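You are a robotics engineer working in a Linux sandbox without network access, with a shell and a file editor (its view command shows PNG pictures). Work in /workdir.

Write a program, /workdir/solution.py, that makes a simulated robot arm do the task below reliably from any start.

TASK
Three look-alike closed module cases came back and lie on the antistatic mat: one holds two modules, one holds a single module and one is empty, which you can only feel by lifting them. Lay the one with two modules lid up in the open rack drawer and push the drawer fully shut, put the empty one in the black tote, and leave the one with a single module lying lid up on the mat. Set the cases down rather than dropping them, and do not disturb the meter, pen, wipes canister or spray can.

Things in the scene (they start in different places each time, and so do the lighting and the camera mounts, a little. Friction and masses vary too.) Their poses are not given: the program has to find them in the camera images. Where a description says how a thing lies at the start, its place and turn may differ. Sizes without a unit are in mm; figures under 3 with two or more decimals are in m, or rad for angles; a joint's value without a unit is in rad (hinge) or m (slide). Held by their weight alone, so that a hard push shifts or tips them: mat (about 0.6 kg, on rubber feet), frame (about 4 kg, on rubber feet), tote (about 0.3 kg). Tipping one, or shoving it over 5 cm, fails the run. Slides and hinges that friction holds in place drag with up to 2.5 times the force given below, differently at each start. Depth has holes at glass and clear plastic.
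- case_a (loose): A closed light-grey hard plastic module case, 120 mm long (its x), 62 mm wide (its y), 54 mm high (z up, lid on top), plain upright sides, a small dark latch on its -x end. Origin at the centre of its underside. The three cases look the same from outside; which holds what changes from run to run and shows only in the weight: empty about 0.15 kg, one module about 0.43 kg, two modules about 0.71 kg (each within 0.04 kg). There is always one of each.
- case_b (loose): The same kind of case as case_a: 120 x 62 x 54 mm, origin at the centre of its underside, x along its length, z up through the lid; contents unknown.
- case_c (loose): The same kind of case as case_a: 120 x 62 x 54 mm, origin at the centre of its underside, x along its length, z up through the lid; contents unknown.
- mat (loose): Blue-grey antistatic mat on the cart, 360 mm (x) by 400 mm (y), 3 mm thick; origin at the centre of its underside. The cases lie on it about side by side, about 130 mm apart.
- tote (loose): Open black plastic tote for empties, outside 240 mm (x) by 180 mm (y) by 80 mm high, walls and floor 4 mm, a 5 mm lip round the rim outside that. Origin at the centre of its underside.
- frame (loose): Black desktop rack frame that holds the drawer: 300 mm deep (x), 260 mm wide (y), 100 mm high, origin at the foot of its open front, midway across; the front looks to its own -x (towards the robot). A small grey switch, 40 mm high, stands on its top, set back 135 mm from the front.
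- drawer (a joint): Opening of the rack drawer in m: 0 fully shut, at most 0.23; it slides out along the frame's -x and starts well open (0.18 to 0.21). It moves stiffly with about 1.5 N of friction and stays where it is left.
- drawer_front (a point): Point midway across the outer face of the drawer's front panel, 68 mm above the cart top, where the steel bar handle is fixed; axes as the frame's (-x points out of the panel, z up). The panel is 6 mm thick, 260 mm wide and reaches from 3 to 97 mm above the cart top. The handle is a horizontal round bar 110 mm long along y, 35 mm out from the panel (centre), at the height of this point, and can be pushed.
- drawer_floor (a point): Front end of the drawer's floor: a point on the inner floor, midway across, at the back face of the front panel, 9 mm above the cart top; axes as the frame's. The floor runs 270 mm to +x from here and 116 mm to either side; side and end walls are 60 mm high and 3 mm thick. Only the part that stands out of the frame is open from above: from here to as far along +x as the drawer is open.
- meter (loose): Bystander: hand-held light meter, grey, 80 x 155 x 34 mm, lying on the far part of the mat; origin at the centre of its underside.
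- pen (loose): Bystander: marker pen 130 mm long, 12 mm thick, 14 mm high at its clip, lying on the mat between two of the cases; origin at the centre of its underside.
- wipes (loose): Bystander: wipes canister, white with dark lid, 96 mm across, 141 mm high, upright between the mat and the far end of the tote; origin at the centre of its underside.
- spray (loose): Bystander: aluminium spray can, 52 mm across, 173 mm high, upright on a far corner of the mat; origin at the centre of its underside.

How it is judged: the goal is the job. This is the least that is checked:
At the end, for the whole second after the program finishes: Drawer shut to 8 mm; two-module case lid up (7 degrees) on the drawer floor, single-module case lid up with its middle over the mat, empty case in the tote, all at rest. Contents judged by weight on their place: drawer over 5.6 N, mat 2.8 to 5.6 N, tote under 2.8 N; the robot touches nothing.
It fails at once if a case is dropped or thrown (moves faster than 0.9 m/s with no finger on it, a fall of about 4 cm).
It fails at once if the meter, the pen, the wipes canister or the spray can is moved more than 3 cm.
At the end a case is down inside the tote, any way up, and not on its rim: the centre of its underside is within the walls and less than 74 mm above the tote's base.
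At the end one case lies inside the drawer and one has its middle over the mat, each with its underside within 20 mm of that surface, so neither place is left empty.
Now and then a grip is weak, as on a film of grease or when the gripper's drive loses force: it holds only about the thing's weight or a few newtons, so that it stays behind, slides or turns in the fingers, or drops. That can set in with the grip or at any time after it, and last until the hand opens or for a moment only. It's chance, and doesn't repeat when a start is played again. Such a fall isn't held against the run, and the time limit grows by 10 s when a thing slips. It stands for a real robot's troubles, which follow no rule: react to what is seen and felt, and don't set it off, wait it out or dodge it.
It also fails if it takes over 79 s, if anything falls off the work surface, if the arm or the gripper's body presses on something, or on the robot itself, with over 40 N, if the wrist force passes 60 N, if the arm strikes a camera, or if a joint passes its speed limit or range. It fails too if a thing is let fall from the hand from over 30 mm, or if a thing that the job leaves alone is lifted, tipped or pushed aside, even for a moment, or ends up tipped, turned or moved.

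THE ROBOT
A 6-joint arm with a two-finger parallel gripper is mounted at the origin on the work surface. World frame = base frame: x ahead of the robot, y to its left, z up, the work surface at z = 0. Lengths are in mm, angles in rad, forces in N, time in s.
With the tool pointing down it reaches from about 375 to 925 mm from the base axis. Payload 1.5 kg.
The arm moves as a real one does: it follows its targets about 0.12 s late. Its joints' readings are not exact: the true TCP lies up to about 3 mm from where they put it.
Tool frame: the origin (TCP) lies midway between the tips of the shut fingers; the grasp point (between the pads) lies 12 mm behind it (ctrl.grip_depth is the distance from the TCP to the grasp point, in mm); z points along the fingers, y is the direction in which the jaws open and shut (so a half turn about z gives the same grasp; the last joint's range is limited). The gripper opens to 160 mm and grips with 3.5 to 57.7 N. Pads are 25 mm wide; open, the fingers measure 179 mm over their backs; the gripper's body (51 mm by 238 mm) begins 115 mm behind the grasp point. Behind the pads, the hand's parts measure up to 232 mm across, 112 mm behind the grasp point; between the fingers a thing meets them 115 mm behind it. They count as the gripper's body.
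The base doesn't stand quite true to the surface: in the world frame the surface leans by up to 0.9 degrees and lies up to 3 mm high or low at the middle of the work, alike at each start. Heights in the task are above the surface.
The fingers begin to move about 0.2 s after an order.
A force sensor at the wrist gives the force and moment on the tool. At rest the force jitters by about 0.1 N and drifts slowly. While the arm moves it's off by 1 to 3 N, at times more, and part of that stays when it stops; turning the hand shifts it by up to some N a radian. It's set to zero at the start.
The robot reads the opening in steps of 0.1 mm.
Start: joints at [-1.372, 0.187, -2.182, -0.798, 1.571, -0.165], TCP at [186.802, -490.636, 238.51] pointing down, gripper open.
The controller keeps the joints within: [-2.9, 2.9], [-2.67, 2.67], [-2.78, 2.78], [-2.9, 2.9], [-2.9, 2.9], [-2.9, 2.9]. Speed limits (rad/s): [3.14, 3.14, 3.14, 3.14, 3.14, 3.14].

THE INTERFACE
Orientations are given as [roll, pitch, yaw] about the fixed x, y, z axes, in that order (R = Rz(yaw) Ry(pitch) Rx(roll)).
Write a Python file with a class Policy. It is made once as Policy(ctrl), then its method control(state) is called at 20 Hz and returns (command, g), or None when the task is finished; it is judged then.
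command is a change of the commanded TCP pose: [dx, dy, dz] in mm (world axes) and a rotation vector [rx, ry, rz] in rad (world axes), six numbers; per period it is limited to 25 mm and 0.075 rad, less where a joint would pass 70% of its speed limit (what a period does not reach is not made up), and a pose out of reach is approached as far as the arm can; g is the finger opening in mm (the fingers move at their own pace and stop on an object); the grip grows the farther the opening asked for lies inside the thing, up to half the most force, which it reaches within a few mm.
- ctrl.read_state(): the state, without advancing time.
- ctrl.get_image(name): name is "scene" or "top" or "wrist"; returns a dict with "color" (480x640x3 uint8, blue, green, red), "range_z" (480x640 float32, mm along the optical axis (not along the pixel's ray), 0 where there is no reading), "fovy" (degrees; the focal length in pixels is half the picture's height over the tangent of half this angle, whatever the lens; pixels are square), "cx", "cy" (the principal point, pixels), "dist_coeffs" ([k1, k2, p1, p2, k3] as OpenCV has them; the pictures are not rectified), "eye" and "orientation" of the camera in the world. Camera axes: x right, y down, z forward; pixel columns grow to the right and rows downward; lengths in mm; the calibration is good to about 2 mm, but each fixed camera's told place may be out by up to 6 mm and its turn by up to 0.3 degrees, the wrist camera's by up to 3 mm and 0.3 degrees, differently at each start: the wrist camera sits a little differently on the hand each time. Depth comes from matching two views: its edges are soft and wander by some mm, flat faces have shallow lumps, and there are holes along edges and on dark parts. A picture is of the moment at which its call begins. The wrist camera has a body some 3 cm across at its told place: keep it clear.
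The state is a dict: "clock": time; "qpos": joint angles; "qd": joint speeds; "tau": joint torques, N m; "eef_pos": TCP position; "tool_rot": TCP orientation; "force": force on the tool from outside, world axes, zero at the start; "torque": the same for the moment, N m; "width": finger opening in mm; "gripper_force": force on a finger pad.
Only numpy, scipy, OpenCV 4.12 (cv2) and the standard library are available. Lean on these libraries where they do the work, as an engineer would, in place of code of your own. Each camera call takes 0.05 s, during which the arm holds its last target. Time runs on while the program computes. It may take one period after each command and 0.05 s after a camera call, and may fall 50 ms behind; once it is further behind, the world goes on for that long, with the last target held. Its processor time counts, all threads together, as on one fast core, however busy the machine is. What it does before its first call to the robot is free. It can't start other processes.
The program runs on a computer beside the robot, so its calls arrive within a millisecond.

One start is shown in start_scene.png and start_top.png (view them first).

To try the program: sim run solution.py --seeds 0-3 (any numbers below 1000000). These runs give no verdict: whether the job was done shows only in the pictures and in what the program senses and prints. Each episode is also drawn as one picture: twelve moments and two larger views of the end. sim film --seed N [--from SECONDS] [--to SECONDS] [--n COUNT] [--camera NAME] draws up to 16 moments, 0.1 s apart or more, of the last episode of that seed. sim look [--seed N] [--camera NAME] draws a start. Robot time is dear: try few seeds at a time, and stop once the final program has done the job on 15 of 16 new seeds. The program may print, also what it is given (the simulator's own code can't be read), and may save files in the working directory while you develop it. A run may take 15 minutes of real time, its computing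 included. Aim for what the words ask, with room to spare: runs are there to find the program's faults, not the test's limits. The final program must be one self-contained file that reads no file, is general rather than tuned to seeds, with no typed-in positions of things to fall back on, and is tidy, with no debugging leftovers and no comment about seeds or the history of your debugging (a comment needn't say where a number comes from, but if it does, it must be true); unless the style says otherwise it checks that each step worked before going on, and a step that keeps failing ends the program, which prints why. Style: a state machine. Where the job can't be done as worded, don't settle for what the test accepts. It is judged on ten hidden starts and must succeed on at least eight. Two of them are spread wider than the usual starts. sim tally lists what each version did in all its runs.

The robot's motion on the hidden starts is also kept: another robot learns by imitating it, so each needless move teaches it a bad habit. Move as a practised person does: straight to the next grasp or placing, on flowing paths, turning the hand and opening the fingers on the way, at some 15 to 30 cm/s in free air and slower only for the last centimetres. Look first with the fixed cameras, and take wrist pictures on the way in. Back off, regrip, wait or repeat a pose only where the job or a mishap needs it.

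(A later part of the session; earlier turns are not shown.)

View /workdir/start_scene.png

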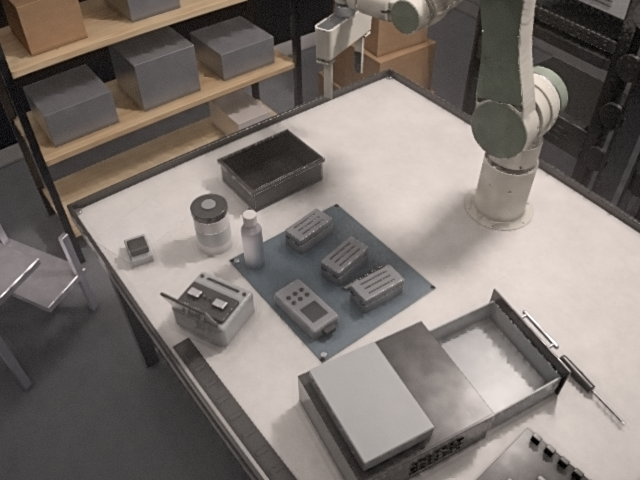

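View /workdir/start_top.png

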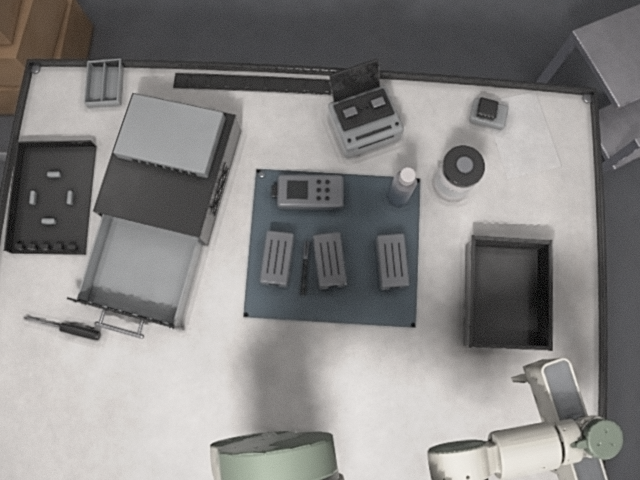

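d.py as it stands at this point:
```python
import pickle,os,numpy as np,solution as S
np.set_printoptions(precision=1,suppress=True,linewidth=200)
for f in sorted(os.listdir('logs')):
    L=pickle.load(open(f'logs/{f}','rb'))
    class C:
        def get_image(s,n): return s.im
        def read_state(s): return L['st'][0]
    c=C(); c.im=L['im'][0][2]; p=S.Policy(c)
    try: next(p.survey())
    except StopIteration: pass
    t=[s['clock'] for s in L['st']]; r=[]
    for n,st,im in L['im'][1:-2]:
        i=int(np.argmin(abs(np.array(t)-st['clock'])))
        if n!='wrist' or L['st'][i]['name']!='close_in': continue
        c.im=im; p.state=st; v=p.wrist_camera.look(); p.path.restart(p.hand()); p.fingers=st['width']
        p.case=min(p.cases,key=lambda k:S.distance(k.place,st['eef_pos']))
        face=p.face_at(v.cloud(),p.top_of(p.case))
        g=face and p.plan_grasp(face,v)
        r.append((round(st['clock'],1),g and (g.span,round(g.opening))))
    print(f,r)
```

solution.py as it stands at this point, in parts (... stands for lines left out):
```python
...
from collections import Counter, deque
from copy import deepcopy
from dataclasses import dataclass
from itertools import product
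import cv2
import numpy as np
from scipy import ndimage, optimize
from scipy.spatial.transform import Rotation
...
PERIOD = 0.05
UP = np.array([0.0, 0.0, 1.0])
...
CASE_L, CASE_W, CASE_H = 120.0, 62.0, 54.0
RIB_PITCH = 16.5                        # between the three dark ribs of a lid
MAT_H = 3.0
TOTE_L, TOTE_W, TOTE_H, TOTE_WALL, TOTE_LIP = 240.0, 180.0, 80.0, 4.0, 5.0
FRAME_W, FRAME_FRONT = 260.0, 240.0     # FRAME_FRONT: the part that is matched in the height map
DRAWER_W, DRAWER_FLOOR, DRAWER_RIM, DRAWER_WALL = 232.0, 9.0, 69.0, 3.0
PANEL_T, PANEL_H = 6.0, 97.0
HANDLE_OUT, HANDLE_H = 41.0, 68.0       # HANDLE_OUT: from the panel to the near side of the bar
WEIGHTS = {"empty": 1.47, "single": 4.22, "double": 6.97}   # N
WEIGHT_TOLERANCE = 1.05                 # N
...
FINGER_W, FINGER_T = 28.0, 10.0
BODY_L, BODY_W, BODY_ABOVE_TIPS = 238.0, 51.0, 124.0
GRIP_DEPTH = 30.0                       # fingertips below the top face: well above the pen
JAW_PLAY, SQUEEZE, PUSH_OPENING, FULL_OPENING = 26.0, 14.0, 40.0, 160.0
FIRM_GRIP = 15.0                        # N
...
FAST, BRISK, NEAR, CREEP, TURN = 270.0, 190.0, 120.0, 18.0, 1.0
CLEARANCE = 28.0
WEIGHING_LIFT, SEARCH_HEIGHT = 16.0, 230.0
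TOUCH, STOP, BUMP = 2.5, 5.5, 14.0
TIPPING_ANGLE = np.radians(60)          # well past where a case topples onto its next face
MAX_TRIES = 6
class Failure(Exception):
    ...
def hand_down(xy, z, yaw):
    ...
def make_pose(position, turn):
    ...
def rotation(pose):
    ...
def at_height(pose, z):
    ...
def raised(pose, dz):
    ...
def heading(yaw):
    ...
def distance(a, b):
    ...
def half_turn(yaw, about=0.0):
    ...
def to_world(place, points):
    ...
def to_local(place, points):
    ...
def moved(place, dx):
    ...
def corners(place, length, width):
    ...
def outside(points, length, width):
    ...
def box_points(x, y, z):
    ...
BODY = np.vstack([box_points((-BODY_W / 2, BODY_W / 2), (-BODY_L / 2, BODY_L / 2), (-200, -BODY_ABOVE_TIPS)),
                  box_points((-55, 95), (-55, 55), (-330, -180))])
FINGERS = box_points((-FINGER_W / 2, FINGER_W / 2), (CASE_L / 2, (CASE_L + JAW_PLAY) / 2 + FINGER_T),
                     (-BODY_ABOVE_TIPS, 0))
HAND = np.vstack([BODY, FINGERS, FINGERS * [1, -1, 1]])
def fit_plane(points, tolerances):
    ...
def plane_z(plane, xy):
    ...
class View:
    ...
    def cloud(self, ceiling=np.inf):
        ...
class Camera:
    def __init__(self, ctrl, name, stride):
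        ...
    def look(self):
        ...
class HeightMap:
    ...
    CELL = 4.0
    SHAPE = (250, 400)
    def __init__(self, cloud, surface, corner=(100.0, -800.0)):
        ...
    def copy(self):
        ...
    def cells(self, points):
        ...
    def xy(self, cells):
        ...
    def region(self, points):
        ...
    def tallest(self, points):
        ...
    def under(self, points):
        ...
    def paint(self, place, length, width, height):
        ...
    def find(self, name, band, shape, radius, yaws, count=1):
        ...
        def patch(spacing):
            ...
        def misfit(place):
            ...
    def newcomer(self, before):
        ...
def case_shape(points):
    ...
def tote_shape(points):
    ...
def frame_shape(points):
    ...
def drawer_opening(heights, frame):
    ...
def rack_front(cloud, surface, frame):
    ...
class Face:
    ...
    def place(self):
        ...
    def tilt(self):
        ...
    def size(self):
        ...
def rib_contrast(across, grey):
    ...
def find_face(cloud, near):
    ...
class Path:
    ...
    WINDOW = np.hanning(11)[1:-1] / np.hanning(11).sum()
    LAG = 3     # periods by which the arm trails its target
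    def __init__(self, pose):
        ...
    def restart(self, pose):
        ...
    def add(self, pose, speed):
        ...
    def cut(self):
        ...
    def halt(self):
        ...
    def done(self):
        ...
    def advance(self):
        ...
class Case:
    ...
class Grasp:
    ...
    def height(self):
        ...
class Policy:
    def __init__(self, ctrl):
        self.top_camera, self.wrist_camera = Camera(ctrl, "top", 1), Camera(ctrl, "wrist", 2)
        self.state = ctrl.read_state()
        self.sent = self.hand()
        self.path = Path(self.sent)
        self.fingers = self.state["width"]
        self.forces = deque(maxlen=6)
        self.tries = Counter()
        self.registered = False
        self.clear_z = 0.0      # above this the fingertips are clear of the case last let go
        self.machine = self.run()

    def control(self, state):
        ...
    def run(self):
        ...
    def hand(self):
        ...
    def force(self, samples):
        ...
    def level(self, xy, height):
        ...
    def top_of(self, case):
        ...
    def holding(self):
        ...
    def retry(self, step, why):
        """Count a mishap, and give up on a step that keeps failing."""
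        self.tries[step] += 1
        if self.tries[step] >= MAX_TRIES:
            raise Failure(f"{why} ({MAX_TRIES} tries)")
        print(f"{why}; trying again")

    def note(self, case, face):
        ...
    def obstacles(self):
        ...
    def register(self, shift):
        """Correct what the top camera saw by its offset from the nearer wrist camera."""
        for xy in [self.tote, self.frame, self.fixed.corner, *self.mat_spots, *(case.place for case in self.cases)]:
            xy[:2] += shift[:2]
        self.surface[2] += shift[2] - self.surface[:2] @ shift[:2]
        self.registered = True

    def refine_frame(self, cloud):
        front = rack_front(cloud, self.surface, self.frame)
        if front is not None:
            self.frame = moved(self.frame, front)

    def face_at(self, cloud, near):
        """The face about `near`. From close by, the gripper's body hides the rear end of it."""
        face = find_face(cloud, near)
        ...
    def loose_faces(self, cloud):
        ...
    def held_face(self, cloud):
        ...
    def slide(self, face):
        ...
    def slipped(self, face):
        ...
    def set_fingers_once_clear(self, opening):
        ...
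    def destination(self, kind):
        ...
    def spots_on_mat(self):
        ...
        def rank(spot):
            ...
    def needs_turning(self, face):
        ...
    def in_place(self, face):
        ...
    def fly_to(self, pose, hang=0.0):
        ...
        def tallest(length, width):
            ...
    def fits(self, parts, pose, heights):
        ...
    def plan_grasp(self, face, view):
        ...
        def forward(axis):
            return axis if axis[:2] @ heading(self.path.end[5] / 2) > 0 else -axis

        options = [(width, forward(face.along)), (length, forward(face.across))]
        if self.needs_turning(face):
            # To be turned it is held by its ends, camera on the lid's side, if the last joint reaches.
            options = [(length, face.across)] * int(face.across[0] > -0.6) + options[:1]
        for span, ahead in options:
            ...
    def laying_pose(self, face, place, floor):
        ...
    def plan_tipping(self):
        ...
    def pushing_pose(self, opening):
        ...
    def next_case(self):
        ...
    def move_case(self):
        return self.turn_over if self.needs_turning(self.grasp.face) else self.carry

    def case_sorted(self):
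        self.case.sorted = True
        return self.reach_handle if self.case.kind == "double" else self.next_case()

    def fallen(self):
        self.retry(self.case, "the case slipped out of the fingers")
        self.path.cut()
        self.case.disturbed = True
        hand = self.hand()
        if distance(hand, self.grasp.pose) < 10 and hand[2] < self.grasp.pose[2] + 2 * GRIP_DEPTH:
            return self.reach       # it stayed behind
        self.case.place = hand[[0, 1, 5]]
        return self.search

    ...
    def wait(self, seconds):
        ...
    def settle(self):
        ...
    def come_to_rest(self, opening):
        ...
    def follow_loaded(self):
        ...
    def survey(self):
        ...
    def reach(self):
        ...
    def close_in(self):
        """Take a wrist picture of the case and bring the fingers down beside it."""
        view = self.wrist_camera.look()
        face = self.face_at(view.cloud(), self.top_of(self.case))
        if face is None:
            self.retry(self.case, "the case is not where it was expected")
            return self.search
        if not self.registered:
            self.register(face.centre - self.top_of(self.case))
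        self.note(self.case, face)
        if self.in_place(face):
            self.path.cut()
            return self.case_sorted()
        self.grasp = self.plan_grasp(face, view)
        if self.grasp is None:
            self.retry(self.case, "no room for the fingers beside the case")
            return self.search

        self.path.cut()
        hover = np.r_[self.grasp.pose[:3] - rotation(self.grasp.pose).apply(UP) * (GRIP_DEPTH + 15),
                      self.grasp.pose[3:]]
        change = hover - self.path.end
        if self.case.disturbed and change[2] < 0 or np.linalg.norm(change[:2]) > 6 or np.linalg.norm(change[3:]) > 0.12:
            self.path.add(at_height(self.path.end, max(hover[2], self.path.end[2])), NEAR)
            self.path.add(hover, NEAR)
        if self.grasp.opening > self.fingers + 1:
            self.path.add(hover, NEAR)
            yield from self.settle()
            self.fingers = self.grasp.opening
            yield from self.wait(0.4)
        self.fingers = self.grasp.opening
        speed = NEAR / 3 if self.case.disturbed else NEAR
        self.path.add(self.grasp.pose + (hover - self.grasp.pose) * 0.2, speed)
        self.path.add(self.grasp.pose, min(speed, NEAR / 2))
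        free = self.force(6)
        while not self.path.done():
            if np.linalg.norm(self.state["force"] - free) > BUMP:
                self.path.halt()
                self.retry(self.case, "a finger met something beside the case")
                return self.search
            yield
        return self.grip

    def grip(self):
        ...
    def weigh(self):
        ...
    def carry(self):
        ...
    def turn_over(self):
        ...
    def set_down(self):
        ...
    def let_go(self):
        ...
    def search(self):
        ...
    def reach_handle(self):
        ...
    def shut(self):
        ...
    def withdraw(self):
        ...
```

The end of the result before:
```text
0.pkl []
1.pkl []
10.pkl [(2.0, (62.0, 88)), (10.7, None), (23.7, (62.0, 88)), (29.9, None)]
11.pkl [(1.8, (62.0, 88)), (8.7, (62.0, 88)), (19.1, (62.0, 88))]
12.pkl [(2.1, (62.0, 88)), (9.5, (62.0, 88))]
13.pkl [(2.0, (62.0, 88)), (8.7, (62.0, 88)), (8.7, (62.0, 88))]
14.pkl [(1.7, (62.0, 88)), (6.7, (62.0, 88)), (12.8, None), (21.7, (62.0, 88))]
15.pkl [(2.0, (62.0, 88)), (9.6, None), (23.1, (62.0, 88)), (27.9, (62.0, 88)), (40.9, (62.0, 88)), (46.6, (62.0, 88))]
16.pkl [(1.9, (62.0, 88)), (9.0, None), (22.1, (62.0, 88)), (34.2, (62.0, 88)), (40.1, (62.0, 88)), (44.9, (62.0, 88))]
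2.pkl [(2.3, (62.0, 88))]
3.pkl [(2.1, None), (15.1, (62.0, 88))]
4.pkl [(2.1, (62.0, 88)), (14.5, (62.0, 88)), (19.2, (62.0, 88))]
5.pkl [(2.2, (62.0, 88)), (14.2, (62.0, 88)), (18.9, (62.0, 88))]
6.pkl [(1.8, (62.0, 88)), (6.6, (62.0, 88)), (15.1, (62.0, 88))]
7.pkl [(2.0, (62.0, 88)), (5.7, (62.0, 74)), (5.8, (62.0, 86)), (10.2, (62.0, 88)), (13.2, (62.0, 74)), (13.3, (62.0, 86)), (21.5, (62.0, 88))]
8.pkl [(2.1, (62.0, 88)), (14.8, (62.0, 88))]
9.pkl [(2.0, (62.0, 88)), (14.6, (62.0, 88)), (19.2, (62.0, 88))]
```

```bash
cd /workdir; cat >> d.py <<'E'
import cv2
out=[]
for f,T in (('3.pkl',2.1),('14.pkl',12.8),('10.pkl',29.9)):
    L=pickle.load(open(f'logs/{f}','rb')); c=C(); c.im=L['im'][0][2]; p=S.Policy(c)
    try: next(p.survey())
    except StopIteration: pass
    n,st,im=min(L['im'],key=lambda x:abs(x[1]['clock']-T))
    c.im=im; p.state=st; v=p.wrist_camera.look(); p.path.restart(p.hand()); p.fingers=st['width']
    p.case=min(p.cases,key=lambda k:S.distance(k.place,st['eef_pos']))
    face=p.face_at(v.cloud(),p.top_of(p.case)); print(f,st['eef_pos'],p.top_of(p.case),face); out.append(im['color'])
    if face:
        pose=S.hand_down(face.centre,face.centre[2]-30,face.place[2]); h=p.obstacles()
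        pts=S.rotation(pose).apply(S.BODY)+pose[:3]; m=pts[:,2]-p.level(pts,h.under(pts)); print(m.min(),pts[m.argmin()],S.BODY[m.argmin()])
cv2.imwrite('pics/w.png',np.hstack(out))
E
python3 d.py | tail -12
```

View /workdir/pics/w.png

```text
16.pkl [(1.9, (62.0, 88)), (9.0, None), (22.1, (62.0, 88)), (34.2, (62.0, 88)), (40.1, (62.0, 88)), (44.9, (62.0, 88))]
2.pkl [(2.3, (62.0, 88))]
3.pkl [(2.1, None), (15.1, (62.0, 88))]
4.pkl [(2.1, (62.0, 88)), (14.5, (62.0, 88)), (19.2, (62.0, 88))]
5.pkl [(2.2, (62.0, 88)), (14.2, (62.0, 88)), (18.9, (62.0, 88))]
6.pkl [(1.8, (62.0, 88)), (6.6, (62.0, 88)), (15.1, (62.0, 88))]
7.pkl [(2.0, (62.0, 88)), (5.7, (62.0, 74)), (5.8, (62.0, 86)), (10.2, (62.0, 88)), (13.2, (62.0, 74)), (13.3, (62.0, 86)), (21.5, (62.0, 88))]
8.pkl [(2.1, (62.0, 88)), (14.8, (62.0, 88))]
9.pkl [(2.0, (62.0, 88)), (14.6, (62.0, 88)), (19.2, (62.0, 88))]
3.pkl [ 496.3 -313.5  124.5] [ 502.4 -308.5   56.1] None
14.pkl [ 464.  -165.1  119.7] [ 466.1 -183.8   56.9] None
10.pkl [499.5 -77.3 163.6] [495.7 -64.6  57. ] None
```

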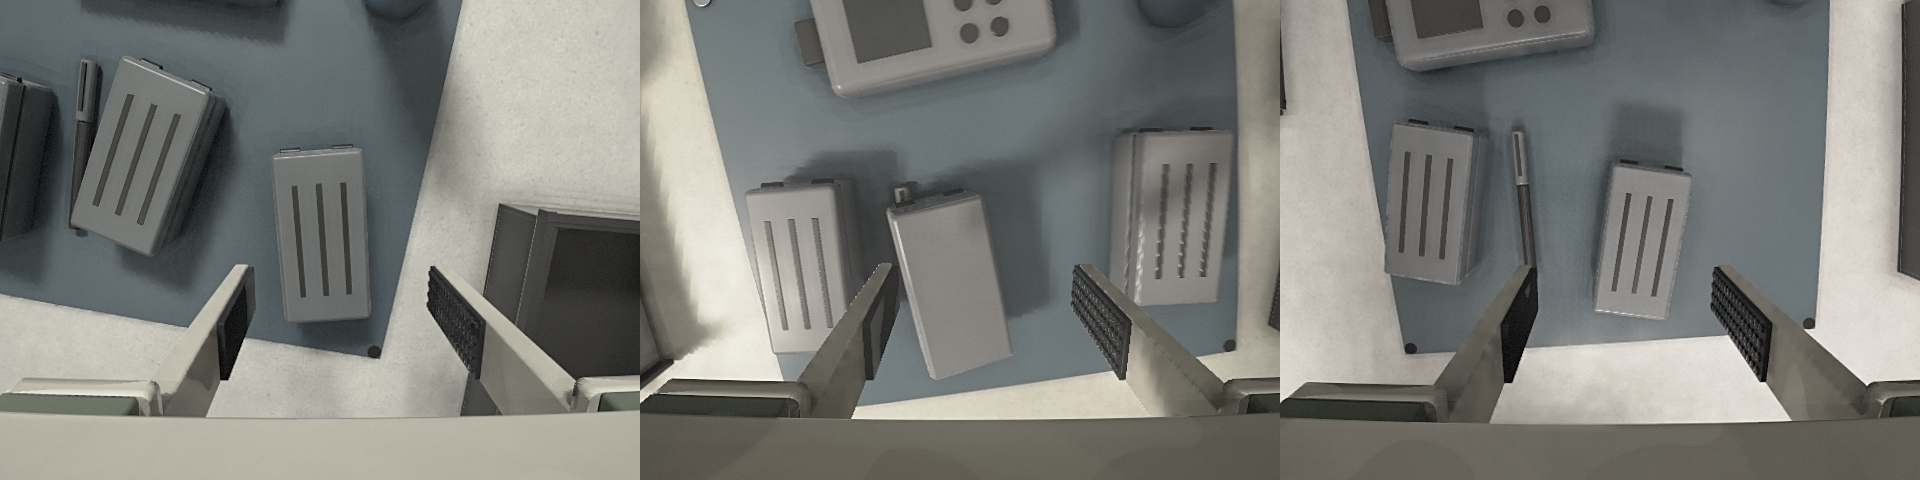

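```bash
cd /workdir; cat > e.py <<'E'
import pickle,os,numpy as np,solution as S,sys,cv2
L=pickle.load(open('logs/3.pkl','rb'))
class C:
    def get_image(s,n): return s.im
c=C(); n,st,c.im=L['im'][1]
cl=S.Camera(c,'wrist',2).look().cloud()
def tr(fr,ev,arg):
    if fr.f_code.co_name!='find_face': return None
    def loc(fr,ev,arg):
        if ev=='return': print('line',fr.f_lineno,{k:fr.f_locals.get(k) for k in('plane','width','length')},len(fr.f_locals['seed']), np.percentile(fr.f_locals['seed'][:,2],[0,10,50,90,100]))
        return loc
    return loc
sys.settrace(tr)
for near in ([502.4,-308.5,56.1],[503,-306,56]): print(S.find_face(cl,np.array(near)) is not None)
sys.settrace(None)
d=c.im['range_z']; cv2.imwrite('pics/w.png',cv2.applyColorMap(np.clip((d-200)*1.8,0,255).astype(np.uint8),cv2.COLORMAP_TURBO))
E
python3 e.py
```

View /workdir/pics/w.png

```text
Traceback (most recent call last):
  File "/workdir/e.py", line 14, in <module>
    for near in ([502.4,-308.5,56.1],[503,-306,56]): print(S.find_face(cl,np.array(near)) is not None)
                                                           ~~~~~~~~~~~^^^^^^^^^^^^^^^^^^^
  File "/workdir/solution.py", line 347, in find_face
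    return None
           ^^^^
  File "/workdir/e.py", line 10, in loc
    if ev=='return': print('line',fr.f_lineno,{k:fr.f_locals.get(k) for k in('plane','width','length')},len(fr.f_locals['seed']), np.percentile(fr.f_locals['seed'][:,2],[0,10,50,90,100]))
                                                                                                                                  ~~~~~~~~~~~~~^^^^^^^^^^^^^^^^^^^^^^^^^^^^^^^^^^^^^^^^^^^
IndexError: index -1 is out of bounds for axis 0 with size 0
```

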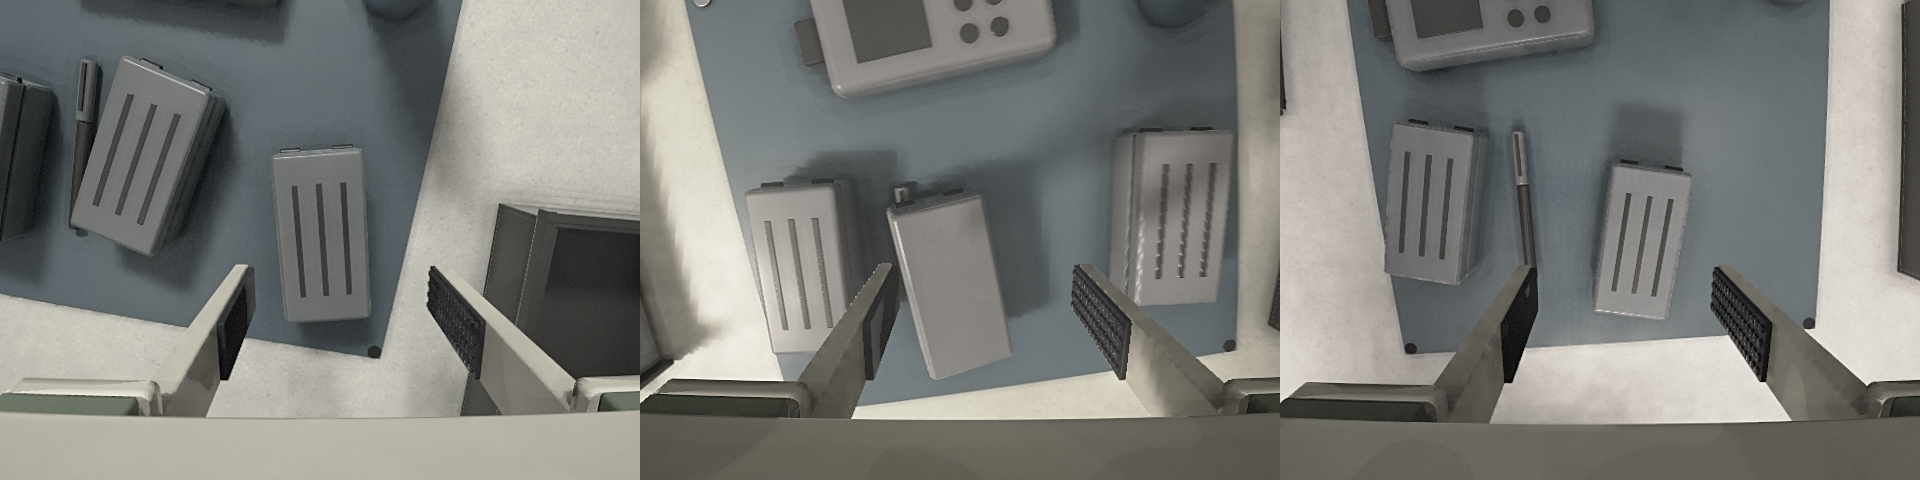

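```bash
cd /workdir; python3 - <<'E'
import pickle,numpy as np,cv2
L=pickle.load(open('logs/3.pkl','rb')); n,st,im=L['im'][1]
print(st['clock'],st['eef_pos'],im['eye'],im['orientation'],st['tool_rot'], L['im'][0][2]['eye'])
d=im['range_z']; cv2.imwrite('pics/w.png',np.hstack([im['color'],cv2.applyColorMap(np.clip((d-200)*1.8,0,255).astype(np.uint8),cv2.COLORMAP_TURBO)]))
E
```

View /workdir/pics/w.png

```text
2.1 [ 496.30041352 -313.51524298  124.48687947] [ 579.56626155 -176.21901592  322.60081094] [ 2.91948257e+00  2.84332274e-05 -1.55842536e+00] [-3.14066193 -0.00526274  0.18721759] [ 266.59635605 -102.5588923  1370.5736084 ]
```

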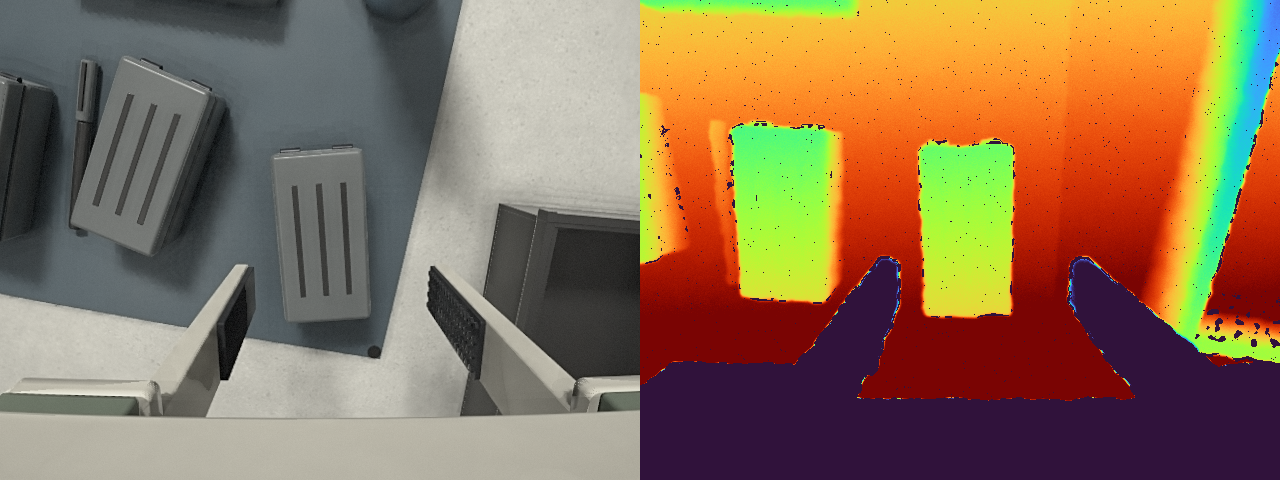

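```bash
cd /workdir; python3 - <<'E'
s=open('solution.py').read()
def rep(a,b,n=1):
    global s
    assert s.count(a)==n,(s.count(a),a)
    s=s.replace(a,b)
rep('''        self.registered = False
        self.clear_z''','''        # The scene, from `survey`: the surface's plane, a map of the fixed things, and places.
        self.surface = self.fixed = self.tote = self.frame = self.opening = None
        self.cases, self.mat_spots, self.registered = [], [], False
        # The case being handled, its grasp, the force without it, and where it is to be set down.
        self.case = self.grasp = self.tare = self.goal = None
        self.doubt = 0.0        # how uncertain the height of `goal` is
        self.clear_z''')
rep('''        print(f"{why}; trying again")''','''        print(why)''')
rep('''        if self.case.disturbed and change[2] < 0 or np.linalg.norm(change[:2]) > 6 or np.linalg.norm(change[3:]) > 0.12:
''','''        off_line = np.linalg.norm(change[:2]) > 6 or np.linalg.norm(change[3:]) > 0.12
        if off_line or (self.case.disturbed and change[2] < 0):
''')
rep('''            options = [(length, face.across)] * int(face.across[0] > -0.6) + options[:1]
''','''            options = [(length, face.across), options[0]] if face.across[0] > -0.6 else options[:1]
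''')
rep('''    def fallen(self):
''','''    def fallen(self):
        """The fingers have shut on nothing."""
''')
rep('''    def refine_frame(self, cloud):
''','''    def refine_frame(self, cloud):
        """Move the frame to where the wrist camera sees its front edge."""
''')
open('solution.py','w').write(s)
E
awk 'length>120' solution.py; python3 -m pyflakes solution.py 2>&1 | head; sim run solution.py --seeds 100-107
```

```text
seed 100: ran (23.9 s, 0.1 s of it while the program computed)
  peaks (forces smoothed over 0.04 s; joint_speed as a share of its limit): {'wrist_N': 13.58, 'joint_speed': 0.25}
  printed:
    6.8 N: double
    1.6 N: empty
    done: cases sorted, drawer shut
seed 101: ran (22.07 s, 0.07 s of it while the program computed)
  peaks (forces smoothed over 0.04 s; joint_speed as a share of its limit): {'wrist_N': 16.85, 'joint_speed': 0.26}
  printed:
    1.6 N: empty
    6.5 N: double
    done: cases sorted, drawer shut
seed 102: ran (21.97 s, 0.12 s of it while the program computed)
  peaks (forces smoothed over 0.04 s; joint_speed as a share of its limit): {'wrist_N': 17.54, 'joint_speed': 0.3}
  printed:
    1.5 N: empty
    7.5 N: double
    done: cases sorted, drawer shut
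seed 103: ran (23.03 s, 0.13 s of it while the program computed)
  peaks (forces smoothed over 0.04 s; joint_speed as a share of its limit): {'wrist_N': 18.98, 'joint_speed': 0.31}
  printed:
    1.9 N: empty
    7.4 N: double
    done: cases sorted, drawer shut
seed 104: ran (26.25 s, 0.15 s of it while the program computed)
  peaks (forces smoothed over 0.04 s; joint_speed as a share of its limit): {'wrist_N': 16.07, 'joint_speed': 0.34}
  printed:
    6.9 N: double
    4.8 N: single
    done: cases sorted, drawer shut
seed 105: ran (26.47 s, 0.17 s of it while the program computed)
  peaks (forces smoothed over 0.04 s; joint_speed as a share of its limit): {'wrist_N': 18.95, 'joint_speed': 0.37}
  printed:
    3.9 N: single
    1.4 N: empty
    done: cases sorted, drawer shut
seed 106: ran (23.72 s, 0.12 s of it while the program computed)
  peaks (forces smoothed over 0.04 s; joint_speed as a share of its limit): {'wrist_N': 16.68, 'joint_speed': 0.3}
  printed:
    7.1 N: double
    1.6 N: empty
    done: cases sorted, drawer shut
seed 107: ran (22.04 s, 0.09 s of it while the program computed)
  peaks (forces smoothed over 0.04 s; joint_speed as a share of its limit): {'wrist_N': 21.56, 'joint_speed': 0.37}
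  printed:
    1.7 N: empty
    7.3 N: double
    done: cases sorted, drawer shut
seed 100 drawn, picture: /workdir/pics/film_43_100.png
seed 101 drawn, picture: /workdir/pics/film_43_101.png
seed 102 drawn, picture: /workdir/pics/film_43_102.png
seed 103 drawn, picture: /workdir/pics/film_43_103.png
seed 104 drawn, picture: /workdir/pics/film_43_104.png
seed 105 drawn, picture: /workdir/pics/film_43_105.png
seed 106 drawn, picture: /workdir/pics/film_43_106.png
seed 107 drawn, picture: /workdir/pics/film_43_107.png
8 run
```

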